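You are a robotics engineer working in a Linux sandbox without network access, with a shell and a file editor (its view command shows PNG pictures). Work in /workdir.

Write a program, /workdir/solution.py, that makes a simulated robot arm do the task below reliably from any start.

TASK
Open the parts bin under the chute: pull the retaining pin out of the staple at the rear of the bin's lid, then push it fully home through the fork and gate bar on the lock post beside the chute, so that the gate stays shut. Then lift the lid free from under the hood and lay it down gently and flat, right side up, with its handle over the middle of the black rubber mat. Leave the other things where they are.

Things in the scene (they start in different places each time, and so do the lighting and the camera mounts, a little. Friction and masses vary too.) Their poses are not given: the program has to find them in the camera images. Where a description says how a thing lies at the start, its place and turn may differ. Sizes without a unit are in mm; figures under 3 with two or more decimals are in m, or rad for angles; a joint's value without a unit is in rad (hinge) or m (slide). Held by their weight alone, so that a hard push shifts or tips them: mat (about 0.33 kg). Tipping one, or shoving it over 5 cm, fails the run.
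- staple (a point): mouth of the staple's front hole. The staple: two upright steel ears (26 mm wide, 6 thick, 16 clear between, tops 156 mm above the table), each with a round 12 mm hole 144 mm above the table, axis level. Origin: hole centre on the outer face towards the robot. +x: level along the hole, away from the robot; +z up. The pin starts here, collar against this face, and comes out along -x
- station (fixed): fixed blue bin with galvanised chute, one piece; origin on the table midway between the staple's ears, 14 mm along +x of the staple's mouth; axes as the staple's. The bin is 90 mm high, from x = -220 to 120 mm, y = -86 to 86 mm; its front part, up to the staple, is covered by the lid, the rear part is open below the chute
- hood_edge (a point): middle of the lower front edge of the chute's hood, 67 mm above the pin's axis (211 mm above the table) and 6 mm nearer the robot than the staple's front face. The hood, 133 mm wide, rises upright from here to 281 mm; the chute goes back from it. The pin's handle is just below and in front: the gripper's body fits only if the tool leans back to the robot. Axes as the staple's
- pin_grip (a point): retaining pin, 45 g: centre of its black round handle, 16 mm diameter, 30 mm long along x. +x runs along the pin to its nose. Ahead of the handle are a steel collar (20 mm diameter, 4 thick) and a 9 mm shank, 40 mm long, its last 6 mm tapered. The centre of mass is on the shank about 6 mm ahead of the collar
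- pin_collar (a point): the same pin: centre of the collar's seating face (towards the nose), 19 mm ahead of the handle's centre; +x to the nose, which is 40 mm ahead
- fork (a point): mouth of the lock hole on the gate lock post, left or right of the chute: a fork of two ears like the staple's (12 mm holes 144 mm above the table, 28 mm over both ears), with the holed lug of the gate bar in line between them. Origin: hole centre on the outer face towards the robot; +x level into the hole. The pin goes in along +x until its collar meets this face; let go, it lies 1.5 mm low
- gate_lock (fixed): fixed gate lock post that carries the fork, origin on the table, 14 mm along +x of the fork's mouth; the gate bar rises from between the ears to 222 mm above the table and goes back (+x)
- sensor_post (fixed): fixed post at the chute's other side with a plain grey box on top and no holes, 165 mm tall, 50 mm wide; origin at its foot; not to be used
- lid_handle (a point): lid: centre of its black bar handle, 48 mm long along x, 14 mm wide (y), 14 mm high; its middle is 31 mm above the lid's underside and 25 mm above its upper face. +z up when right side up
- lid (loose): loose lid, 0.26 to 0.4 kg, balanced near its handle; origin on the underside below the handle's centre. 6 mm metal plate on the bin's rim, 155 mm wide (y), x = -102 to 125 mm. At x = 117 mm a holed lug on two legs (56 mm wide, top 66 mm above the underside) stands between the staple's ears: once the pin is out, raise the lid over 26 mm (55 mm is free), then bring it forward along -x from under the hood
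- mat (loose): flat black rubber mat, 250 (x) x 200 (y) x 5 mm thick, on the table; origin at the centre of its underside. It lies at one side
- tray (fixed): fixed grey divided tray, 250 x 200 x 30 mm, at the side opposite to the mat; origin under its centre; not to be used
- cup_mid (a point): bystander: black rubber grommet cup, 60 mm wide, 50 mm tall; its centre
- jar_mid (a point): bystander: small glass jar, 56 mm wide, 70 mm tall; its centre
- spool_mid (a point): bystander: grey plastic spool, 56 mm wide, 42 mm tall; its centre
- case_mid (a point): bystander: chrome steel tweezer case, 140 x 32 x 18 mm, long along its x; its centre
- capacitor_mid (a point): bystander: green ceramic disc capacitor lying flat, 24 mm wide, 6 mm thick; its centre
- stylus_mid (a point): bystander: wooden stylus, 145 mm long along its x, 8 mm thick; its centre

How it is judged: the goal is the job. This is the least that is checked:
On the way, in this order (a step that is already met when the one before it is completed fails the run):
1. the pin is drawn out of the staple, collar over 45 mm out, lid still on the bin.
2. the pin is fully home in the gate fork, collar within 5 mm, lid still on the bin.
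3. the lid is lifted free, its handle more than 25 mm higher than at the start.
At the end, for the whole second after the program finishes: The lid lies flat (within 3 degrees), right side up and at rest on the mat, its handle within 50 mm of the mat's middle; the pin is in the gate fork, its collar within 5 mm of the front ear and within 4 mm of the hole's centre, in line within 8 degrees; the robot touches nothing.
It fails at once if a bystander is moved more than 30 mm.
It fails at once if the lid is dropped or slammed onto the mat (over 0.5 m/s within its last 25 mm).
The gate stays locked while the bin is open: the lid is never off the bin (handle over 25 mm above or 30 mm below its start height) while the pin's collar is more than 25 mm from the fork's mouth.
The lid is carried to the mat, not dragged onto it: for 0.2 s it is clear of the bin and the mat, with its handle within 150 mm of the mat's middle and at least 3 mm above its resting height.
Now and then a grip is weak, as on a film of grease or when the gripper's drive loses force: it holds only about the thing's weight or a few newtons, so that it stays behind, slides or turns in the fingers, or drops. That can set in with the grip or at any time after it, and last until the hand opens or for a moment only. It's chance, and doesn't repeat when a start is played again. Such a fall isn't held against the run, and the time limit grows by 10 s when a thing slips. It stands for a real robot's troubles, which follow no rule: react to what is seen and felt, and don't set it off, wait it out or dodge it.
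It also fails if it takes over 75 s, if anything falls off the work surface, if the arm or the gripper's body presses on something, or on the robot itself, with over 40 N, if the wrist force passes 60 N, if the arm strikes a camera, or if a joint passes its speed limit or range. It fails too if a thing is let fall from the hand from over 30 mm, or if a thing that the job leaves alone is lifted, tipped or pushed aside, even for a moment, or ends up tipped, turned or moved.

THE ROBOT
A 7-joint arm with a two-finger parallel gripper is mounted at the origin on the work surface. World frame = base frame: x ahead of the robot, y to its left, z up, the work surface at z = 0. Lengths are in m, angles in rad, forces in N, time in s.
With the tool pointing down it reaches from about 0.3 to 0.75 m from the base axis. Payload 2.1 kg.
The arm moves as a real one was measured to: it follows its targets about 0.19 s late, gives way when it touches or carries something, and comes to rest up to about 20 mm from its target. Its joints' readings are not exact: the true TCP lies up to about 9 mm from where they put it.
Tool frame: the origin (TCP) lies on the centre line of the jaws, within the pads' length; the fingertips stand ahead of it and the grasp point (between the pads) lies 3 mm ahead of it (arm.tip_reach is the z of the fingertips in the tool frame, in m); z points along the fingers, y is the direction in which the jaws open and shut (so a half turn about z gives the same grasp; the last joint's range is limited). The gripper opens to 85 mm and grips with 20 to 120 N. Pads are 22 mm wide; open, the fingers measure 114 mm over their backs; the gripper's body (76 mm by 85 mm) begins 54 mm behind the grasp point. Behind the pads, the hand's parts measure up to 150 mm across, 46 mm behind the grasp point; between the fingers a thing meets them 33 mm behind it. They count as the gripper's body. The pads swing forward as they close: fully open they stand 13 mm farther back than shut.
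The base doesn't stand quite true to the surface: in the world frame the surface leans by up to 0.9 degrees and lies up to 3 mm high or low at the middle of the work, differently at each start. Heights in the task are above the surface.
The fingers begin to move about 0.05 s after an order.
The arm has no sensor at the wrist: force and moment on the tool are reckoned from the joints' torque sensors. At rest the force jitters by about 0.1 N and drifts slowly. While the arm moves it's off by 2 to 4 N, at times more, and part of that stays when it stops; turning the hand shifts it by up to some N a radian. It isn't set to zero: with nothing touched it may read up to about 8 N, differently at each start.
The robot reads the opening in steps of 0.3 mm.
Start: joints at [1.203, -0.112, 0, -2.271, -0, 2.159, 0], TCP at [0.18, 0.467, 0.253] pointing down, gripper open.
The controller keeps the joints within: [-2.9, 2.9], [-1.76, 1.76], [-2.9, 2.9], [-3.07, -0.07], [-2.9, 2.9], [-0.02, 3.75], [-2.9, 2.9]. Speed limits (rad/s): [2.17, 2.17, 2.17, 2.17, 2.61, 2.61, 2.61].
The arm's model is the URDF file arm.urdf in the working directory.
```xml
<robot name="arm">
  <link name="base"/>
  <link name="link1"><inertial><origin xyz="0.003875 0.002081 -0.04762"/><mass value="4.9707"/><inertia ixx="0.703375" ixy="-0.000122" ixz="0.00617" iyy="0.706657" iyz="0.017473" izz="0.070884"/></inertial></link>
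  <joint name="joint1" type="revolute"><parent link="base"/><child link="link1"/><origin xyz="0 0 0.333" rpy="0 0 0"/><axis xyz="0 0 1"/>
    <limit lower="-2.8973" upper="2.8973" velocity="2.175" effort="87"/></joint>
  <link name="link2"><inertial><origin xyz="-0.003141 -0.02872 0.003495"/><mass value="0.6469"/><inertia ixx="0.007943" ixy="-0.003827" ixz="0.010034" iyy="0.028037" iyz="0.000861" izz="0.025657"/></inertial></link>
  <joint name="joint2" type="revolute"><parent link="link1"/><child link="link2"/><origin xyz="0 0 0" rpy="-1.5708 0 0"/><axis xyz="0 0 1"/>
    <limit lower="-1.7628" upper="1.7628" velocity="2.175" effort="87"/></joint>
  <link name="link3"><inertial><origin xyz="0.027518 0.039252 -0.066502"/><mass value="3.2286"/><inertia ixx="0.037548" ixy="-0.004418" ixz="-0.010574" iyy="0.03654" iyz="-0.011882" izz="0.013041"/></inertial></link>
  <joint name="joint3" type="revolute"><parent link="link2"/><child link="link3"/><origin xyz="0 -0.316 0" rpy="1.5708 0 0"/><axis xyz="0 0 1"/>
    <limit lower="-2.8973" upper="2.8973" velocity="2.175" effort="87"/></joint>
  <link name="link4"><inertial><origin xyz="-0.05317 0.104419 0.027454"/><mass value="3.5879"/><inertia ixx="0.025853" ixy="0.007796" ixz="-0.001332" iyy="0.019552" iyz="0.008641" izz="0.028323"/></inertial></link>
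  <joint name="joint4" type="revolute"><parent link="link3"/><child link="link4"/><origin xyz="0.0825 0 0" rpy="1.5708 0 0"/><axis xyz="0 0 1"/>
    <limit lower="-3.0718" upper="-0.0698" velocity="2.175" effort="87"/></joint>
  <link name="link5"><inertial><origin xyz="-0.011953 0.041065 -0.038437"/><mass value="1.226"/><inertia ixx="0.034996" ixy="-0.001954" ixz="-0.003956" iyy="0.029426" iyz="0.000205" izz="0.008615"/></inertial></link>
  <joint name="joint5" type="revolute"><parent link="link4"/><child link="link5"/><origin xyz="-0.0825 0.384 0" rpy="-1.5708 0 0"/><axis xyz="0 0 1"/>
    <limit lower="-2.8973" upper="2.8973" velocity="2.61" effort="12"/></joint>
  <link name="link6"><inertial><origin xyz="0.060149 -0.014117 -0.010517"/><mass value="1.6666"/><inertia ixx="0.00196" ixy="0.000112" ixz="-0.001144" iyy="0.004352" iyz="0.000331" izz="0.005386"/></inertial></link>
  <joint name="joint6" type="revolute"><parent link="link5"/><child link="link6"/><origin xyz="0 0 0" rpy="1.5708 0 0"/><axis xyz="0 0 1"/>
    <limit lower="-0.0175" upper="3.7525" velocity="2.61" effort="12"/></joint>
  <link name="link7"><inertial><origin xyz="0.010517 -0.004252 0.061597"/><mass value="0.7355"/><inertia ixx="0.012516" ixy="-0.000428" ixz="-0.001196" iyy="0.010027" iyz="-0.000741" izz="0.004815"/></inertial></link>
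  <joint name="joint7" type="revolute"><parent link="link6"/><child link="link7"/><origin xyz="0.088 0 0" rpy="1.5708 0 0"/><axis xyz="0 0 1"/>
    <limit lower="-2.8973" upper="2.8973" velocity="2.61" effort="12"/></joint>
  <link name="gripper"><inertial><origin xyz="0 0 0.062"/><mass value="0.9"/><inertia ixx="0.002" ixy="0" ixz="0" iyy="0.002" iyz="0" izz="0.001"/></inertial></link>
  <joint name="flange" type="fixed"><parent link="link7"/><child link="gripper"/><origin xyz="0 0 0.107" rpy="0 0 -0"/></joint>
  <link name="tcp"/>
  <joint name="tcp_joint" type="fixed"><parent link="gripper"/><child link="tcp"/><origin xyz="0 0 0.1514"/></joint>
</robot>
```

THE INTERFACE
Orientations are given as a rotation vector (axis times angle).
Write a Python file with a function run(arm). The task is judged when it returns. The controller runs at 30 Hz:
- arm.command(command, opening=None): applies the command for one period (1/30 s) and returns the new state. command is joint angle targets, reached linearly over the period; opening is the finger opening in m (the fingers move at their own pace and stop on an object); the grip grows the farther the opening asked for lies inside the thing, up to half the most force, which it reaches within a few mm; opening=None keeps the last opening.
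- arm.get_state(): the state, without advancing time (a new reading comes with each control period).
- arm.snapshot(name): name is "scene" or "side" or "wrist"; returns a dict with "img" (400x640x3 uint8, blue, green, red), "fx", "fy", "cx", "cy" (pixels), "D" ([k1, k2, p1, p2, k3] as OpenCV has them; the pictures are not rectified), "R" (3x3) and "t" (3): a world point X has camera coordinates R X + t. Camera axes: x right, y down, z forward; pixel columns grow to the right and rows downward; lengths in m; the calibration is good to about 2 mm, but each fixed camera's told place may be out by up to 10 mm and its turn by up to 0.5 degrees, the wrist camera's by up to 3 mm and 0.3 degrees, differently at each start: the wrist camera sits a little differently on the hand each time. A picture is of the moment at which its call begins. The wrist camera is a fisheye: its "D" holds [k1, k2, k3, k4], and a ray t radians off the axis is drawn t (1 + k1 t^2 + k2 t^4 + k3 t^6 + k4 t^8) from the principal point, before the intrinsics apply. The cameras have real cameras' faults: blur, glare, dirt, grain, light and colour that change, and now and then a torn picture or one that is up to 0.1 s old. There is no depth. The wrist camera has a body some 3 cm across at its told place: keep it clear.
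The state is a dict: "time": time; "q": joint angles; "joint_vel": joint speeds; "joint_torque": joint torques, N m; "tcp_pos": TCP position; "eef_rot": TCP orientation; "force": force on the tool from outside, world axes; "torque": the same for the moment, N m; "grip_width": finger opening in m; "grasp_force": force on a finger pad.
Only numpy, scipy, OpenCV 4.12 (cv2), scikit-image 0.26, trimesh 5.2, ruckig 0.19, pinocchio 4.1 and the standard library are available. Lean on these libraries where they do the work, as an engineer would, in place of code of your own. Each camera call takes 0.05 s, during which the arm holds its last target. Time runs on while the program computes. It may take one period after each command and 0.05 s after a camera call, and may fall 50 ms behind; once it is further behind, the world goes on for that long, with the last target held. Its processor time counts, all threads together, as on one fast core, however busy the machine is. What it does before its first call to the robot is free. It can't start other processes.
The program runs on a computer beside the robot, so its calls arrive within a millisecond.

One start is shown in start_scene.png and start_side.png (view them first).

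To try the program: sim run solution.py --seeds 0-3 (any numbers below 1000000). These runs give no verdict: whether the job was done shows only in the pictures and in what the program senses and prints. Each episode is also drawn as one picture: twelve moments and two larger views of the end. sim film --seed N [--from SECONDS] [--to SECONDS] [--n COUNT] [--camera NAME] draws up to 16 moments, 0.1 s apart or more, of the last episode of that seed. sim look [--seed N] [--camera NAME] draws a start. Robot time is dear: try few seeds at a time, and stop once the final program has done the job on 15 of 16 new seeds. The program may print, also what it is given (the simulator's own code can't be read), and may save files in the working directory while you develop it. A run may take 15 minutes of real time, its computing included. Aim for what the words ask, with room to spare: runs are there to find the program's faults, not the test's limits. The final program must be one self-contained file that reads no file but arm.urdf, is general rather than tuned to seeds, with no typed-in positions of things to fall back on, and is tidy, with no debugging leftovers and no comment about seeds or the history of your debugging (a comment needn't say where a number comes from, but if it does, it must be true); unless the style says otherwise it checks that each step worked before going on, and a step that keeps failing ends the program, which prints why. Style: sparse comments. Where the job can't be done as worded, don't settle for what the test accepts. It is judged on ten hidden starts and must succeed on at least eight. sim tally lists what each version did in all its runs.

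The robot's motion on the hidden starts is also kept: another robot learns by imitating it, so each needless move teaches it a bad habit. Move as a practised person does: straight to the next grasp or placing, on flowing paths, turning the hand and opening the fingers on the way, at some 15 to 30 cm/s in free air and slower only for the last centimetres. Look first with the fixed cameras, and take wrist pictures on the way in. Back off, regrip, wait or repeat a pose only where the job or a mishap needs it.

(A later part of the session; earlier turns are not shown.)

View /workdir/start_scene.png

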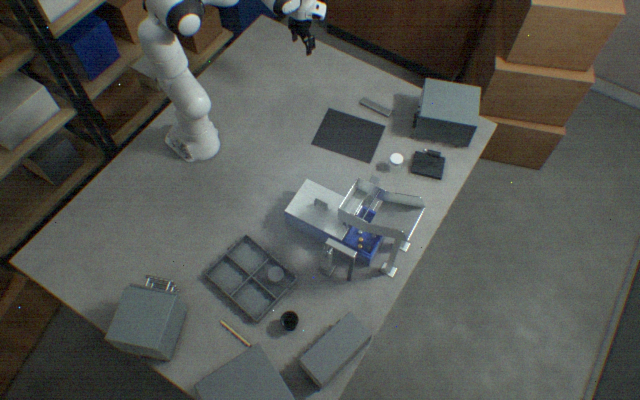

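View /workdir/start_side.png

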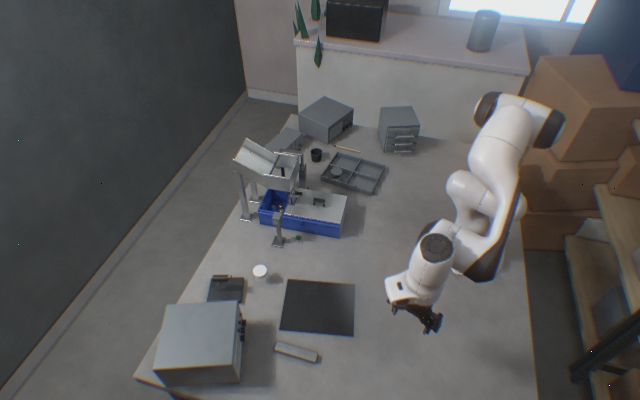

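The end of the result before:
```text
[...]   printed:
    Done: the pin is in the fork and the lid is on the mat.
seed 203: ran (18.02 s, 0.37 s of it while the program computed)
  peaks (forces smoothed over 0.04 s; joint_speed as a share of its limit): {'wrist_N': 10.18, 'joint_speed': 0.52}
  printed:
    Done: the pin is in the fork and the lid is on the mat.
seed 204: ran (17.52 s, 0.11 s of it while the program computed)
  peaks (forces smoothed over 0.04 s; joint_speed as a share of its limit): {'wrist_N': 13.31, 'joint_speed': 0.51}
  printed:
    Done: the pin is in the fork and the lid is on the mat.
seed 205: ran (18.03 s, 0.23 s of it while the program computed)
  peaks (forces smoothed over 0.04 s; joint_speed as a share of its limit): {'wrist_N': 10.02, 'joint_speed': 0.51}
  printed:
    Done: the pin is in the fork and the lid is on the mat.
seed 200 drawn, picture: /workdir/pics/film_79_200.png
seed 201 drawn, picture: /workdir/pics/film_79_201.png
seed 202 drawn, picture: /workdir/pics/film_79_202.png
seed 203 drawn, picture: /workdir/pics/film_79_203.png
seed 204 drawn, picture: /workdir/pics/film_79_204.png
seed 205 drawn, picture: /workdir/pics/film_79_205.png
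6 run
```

```bash
cd /workdir && sim run solution.py --seeds 206-210 | grep -v drawn
```

```text
seed 206: ran (19.98 s, 1.45 s of it while the program computed)
  peaks (forces smoothed over 0.04 s; joint_speed as a share of its limit): {'wrist_N': 9.23, 'joint_speed': 0.53}
  printed:
    Done: the pin is in the fork and the lid is on the mat.
seed 207: ran (18.02 s, 0.34 s of it while the program computed)
  peaks (forces smoothed over 0.04 s; joint_speed as a share of its limit): {'wrist_N': 11.51, 'joint_speed': 0.52}
  printed:
    Done: the pin is in the fork and the lid is on the mat.
seed 208: ran (18.19 s, 0.11 s of it while the program computed)
  peaks (forces smoothed over 0.04 s; joint_speed as a share of its limit): {'wrist_N': 8.72, 'joint_speed': 0.53}
  printed:
    Done: the pin is in the fork and the lid is on the mat.
seed 209: ran (18.52 s, 1.04 s of it while the program computed)
  peaks (forces smoothed over 0.04 s; joint_speed as a share of its limit): {'wrist_N': 11.04, 'joint_speed': 0.52}
  printed:
    Done: the pin is in the fork and the lid is on the mat.
seed 210: ran (17.85 s, 0.1 s of it while the program computed)
  peaks (forces smoothed over 0.04 s; joint_speed as a share of its limit): {'wrist_N': 11.89, 'joint_speed': 0.51}
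  printed:
    Done: the pin is in the fork and the lid is on the mat.
5 run
```

```bash
cd /workdir && sim run solution.py --seeds 211-215 | grep -v drawn; sim tally | tail -8; python - <<'P'
import cv2,glob,os
T=[]
for s in range(200,216):
    im=cv2.imread(max(glob.glob(f'pics/film_*_{s}.png'),key=os.path.getmtime))[675:]
    im=cv2.resize(im,None,fx=.8,fy=.8,interpolation=cv2.INTER_AREA);cv2.putText(im,str(s),(10,50),0,1,(0,0,255),2);T.append(im)
for k in (0,1): cv2.imwrite(f'/tmp/e{k}.png',cv2.vconcat([cv2.hconcat(T[i:i+2]) for i in range(8*k,8*k+8,2)]))
P
```

View /tmp/e0.png

View /tmp/e1.png

```text
seed 211: ran (21.31 s, 3.14 s of it while the program computed)
  peaks (forces smoothed over 0.04 s; joint_speed as a share of its limit): {'wrist_N': 11.23, 'joint_speed': 0.52}
  printed:
    Done: the pin is in the fork and the lid is on the mat.
seed 212: ran (18.35 s, 0.3 s of it while the program computed)
  peaks (forces smoothed over 0.04 s; joint_speed as a share of its limit): {'wrist_N': 11.44, 'joint_speed': 0.51}
  printed:
    Done: the pin is in the fork and the lid is on the mat.
seed 213: ran (19.4 s, 1.62 s of it while the program computed)
  peaks (forces smoothed over 0.04 s; joint_speed as a share of its limit): {'wrist_N': 11.3, 'joint_speed': 0.51}
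  printed:
    Done: the pin is in the fork and the lid is on the mat.
seed 214: ran (35.16 s, 0.36 s of it while the program computed)
  peaks (forces smoothed over 0.04 s; joint_speed as a share of its limit): {'wrist_N': 23.53, 'joint_speed': 0.44}
  printed:
    The pin missed the hole.
    Mishap: the hand met something.
    The pin missed the hole.
    Mishap: the hand met something.
    The pin missed the hole.
    Mishap: the hand met something.
    Mishap: the pin slipped out of the fingers.
    Stopped: the pin could not be brought home in the fork.
seed 215: ran (28.22 s, 4.75 s of it while the program computed)
  peaks (forces smoothed over 0.04 s; joint_speed as a share of its limit): {'wrist_N': 10.66, 'joint_speed': 0.52}
  printed:
    Mishap: the lid slides in the fingers.
    Done: the pin is in the fork and the lid is on the mat.
5 run
version 20, dev/try.py: 1 runs, on seeds 24; peak wrist force 8 N, highest fall 10 mm, largest shift of a thing to be left alone 0 mm
version 21, dev/try.py: 1 runs, on seeds 25; peak wrist force 7 N, highest fall 25 mm, largest shift of a thing to be left alone 0 mm
version 22, solution.py: 4 runs, on seeds 100-103; peak wrist force 14 N, highest fall 1 mm, largest shift of a thing to be left alone 0 mm
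version 23, dev/try.py: 3 runs, on seeds 100-102; peak wrist force 11 N, highest fall 0 mm, largest shift of a thing to be left alone 0 mm
version 24, dev/try.py: 1 runs, on seeds 102; peak wrist force 4 N, highest fall 0 mm, largest shift of a thing to be left alone 0 mm
version 25, dev/try.py: 1 runs, on seeds 102; peak wrist force 5 N, highest fall 1 mm, largest shift of a thing to be left alone 0 mm
version 26, dev/try.py: 6 runs, on seeds 104-109; peak wrist force 13 N, highest fall 0 mm, largest shift of a thing to be left alone 0 mm
version 27, solution.py as it stands: 16 runs, on seeds 200-215; peak wrist force 24 N, highest fall 0 mm, largest shift of a thing to be left alone 0 mm
```

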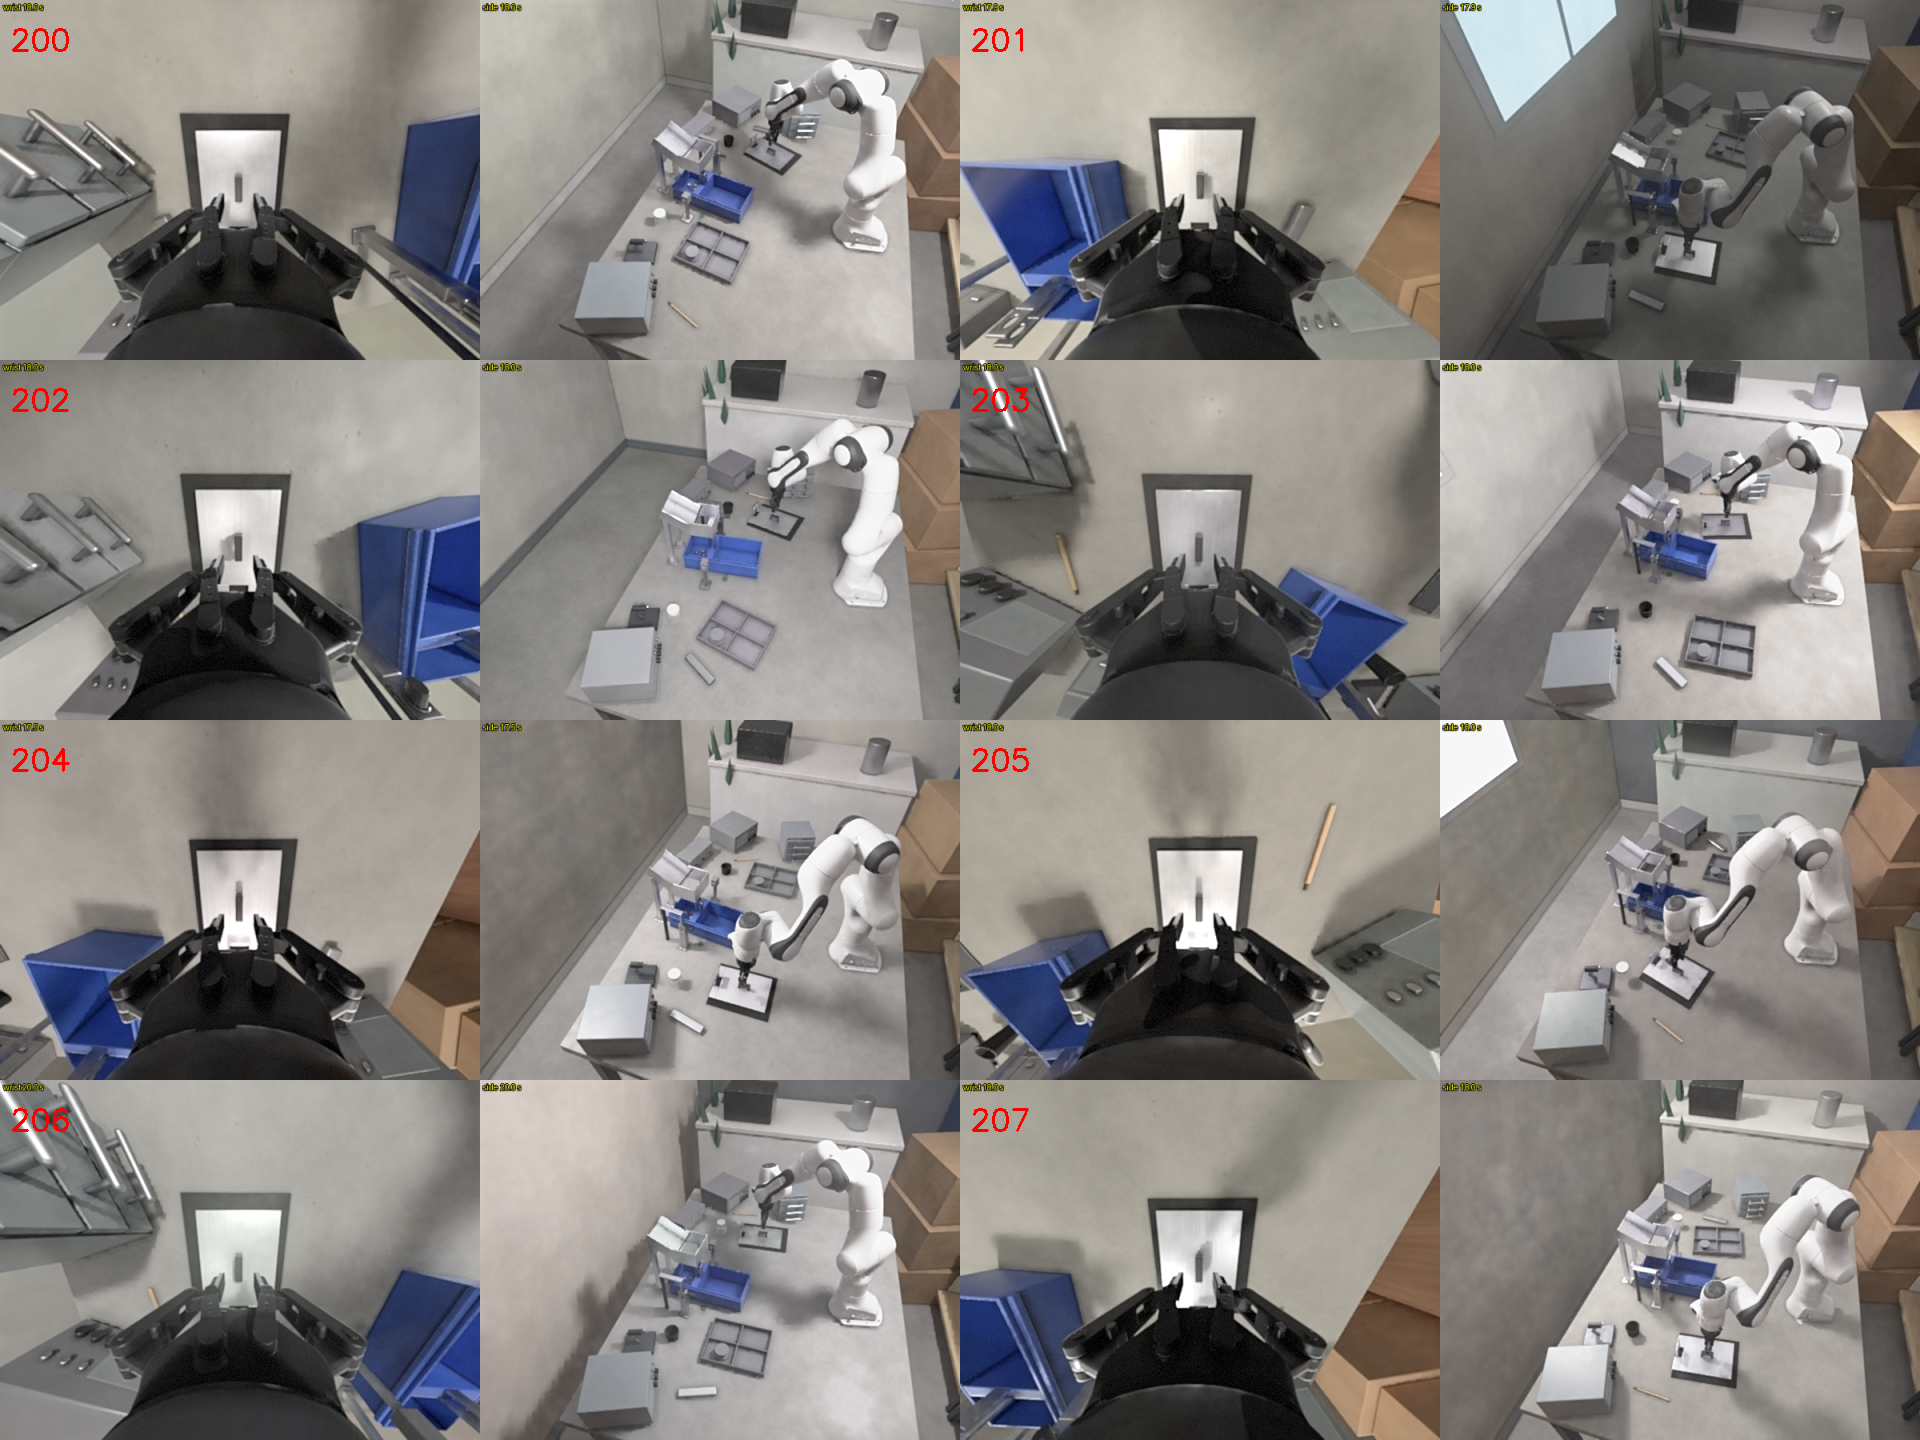

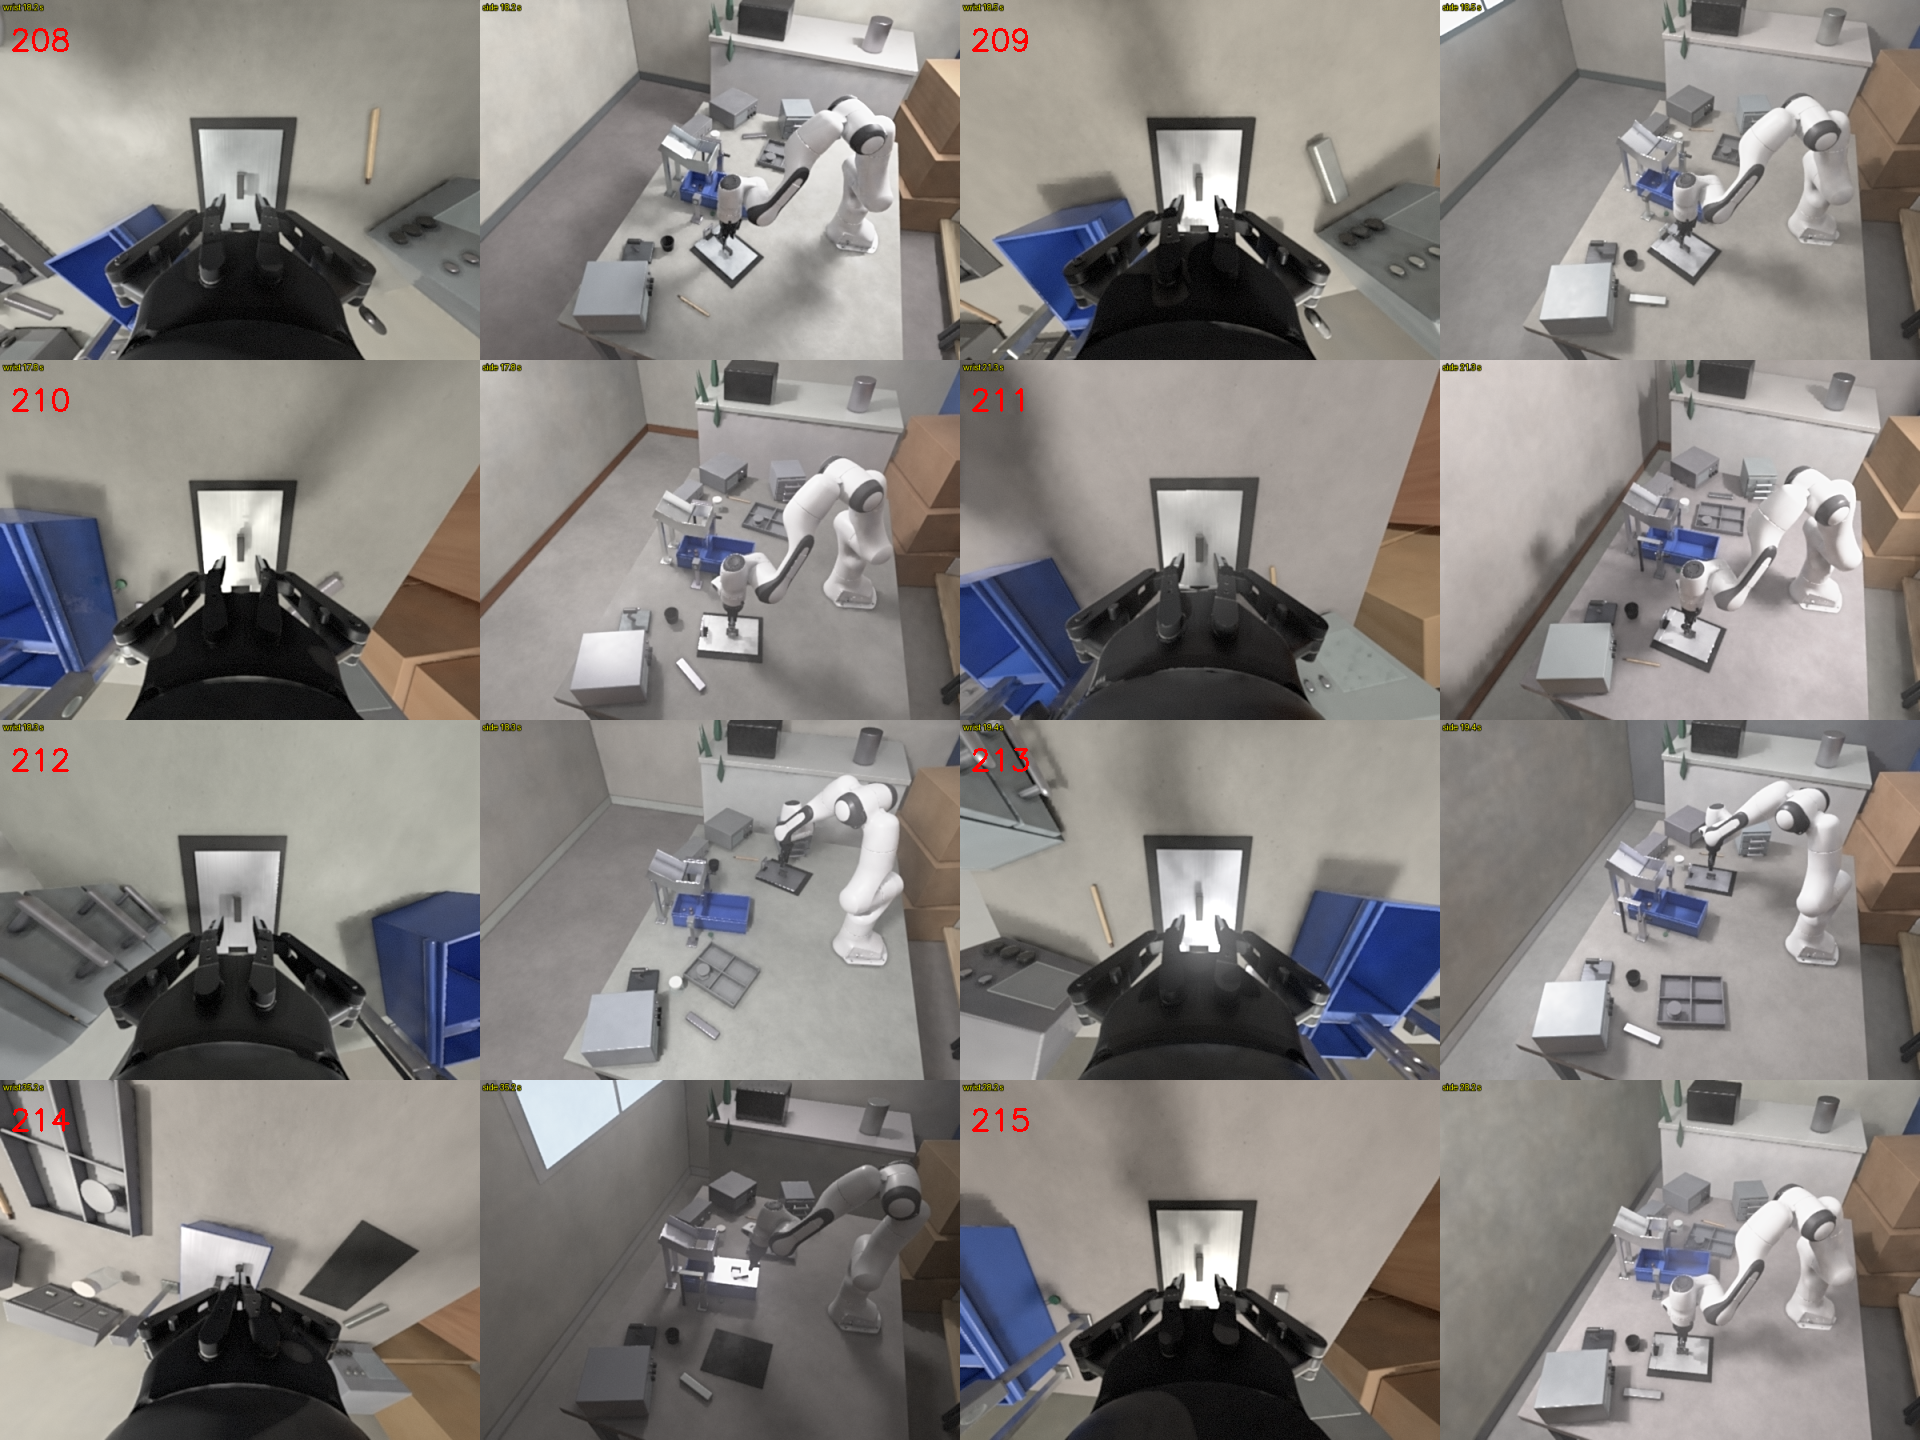

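```bash
cd /workdir && sim film --seed 214 --from 2.5 --to 12 --n 16 --camera wrist; cp $(ls -t pics/part_*_214.png | head -1) /tmp/a.png; cp $(ls -t pics/film_*_214.png | head -1) /tmp/b.png; cat dev/[a-e]_*.py | cmp - solution.py && grep -n 'open(\|import \|seed\|print(' solution.py; wc -l solution.py
```

View /tmp/a.png

View /tmp/b.png

```text
picture: /workdir/pics/part_6_214.png
2:import gc
4:import cv2
5:import numpy as np
6:import pinocchio
7:from scipy.spatial.transform import Rotation
950:            print("The pin missed the hole.")
1126:                print(f"Mishap: {mishap}.")
1281:                print(f"Mishap: {mishap}.")
1292:        print("Done: the pin is in the fork and the lid is on the mat.")
1294:        print(f"Stopped: {reason}.")
1294 solution.py
```

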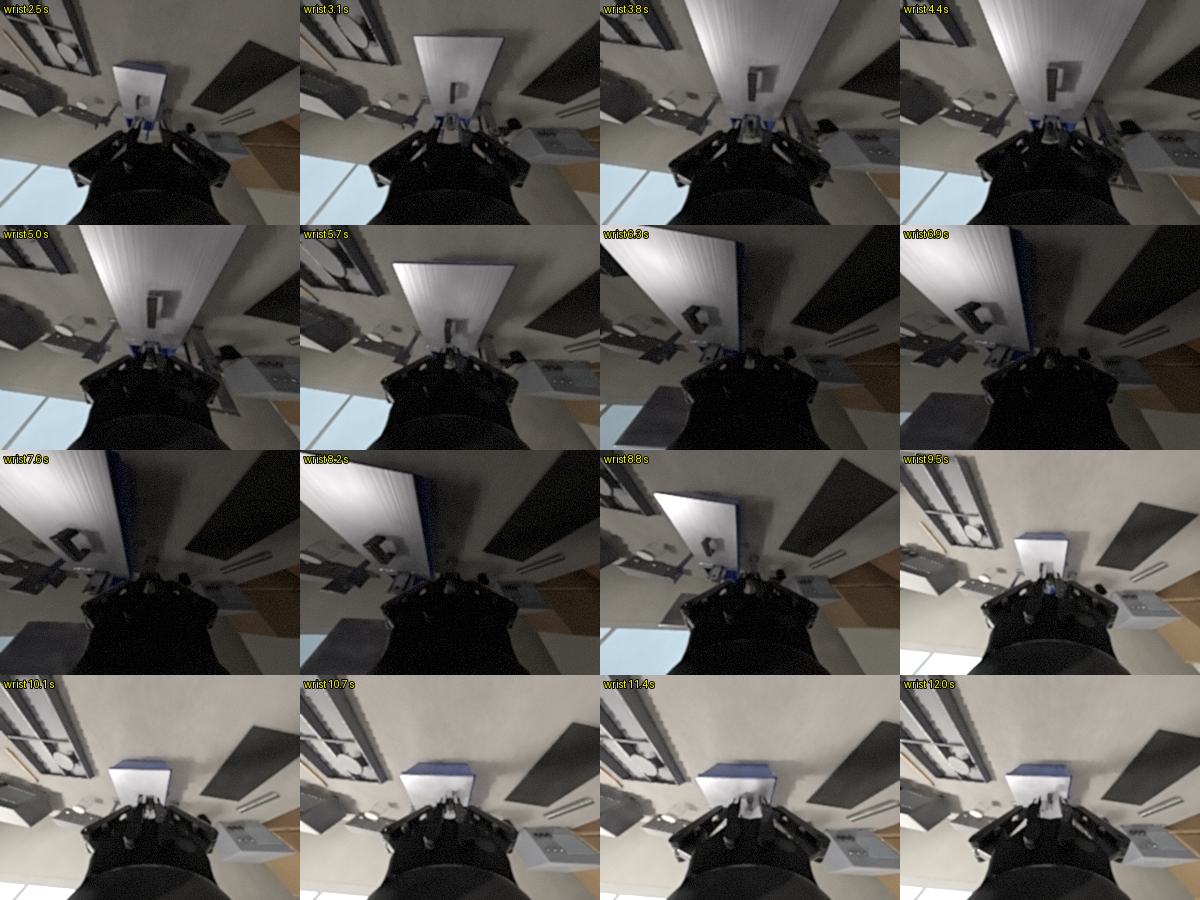

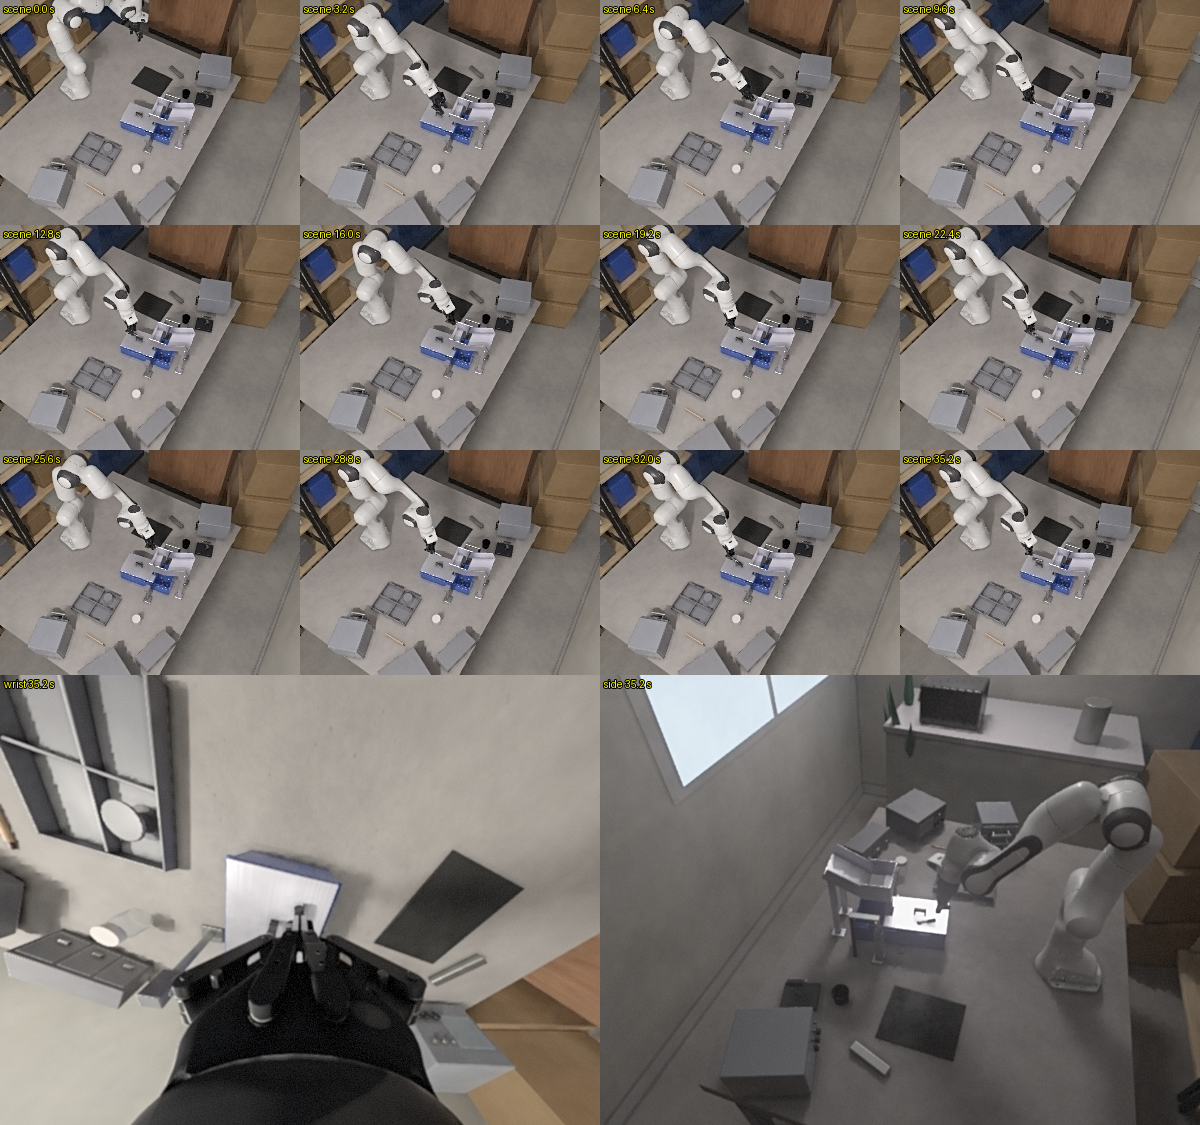

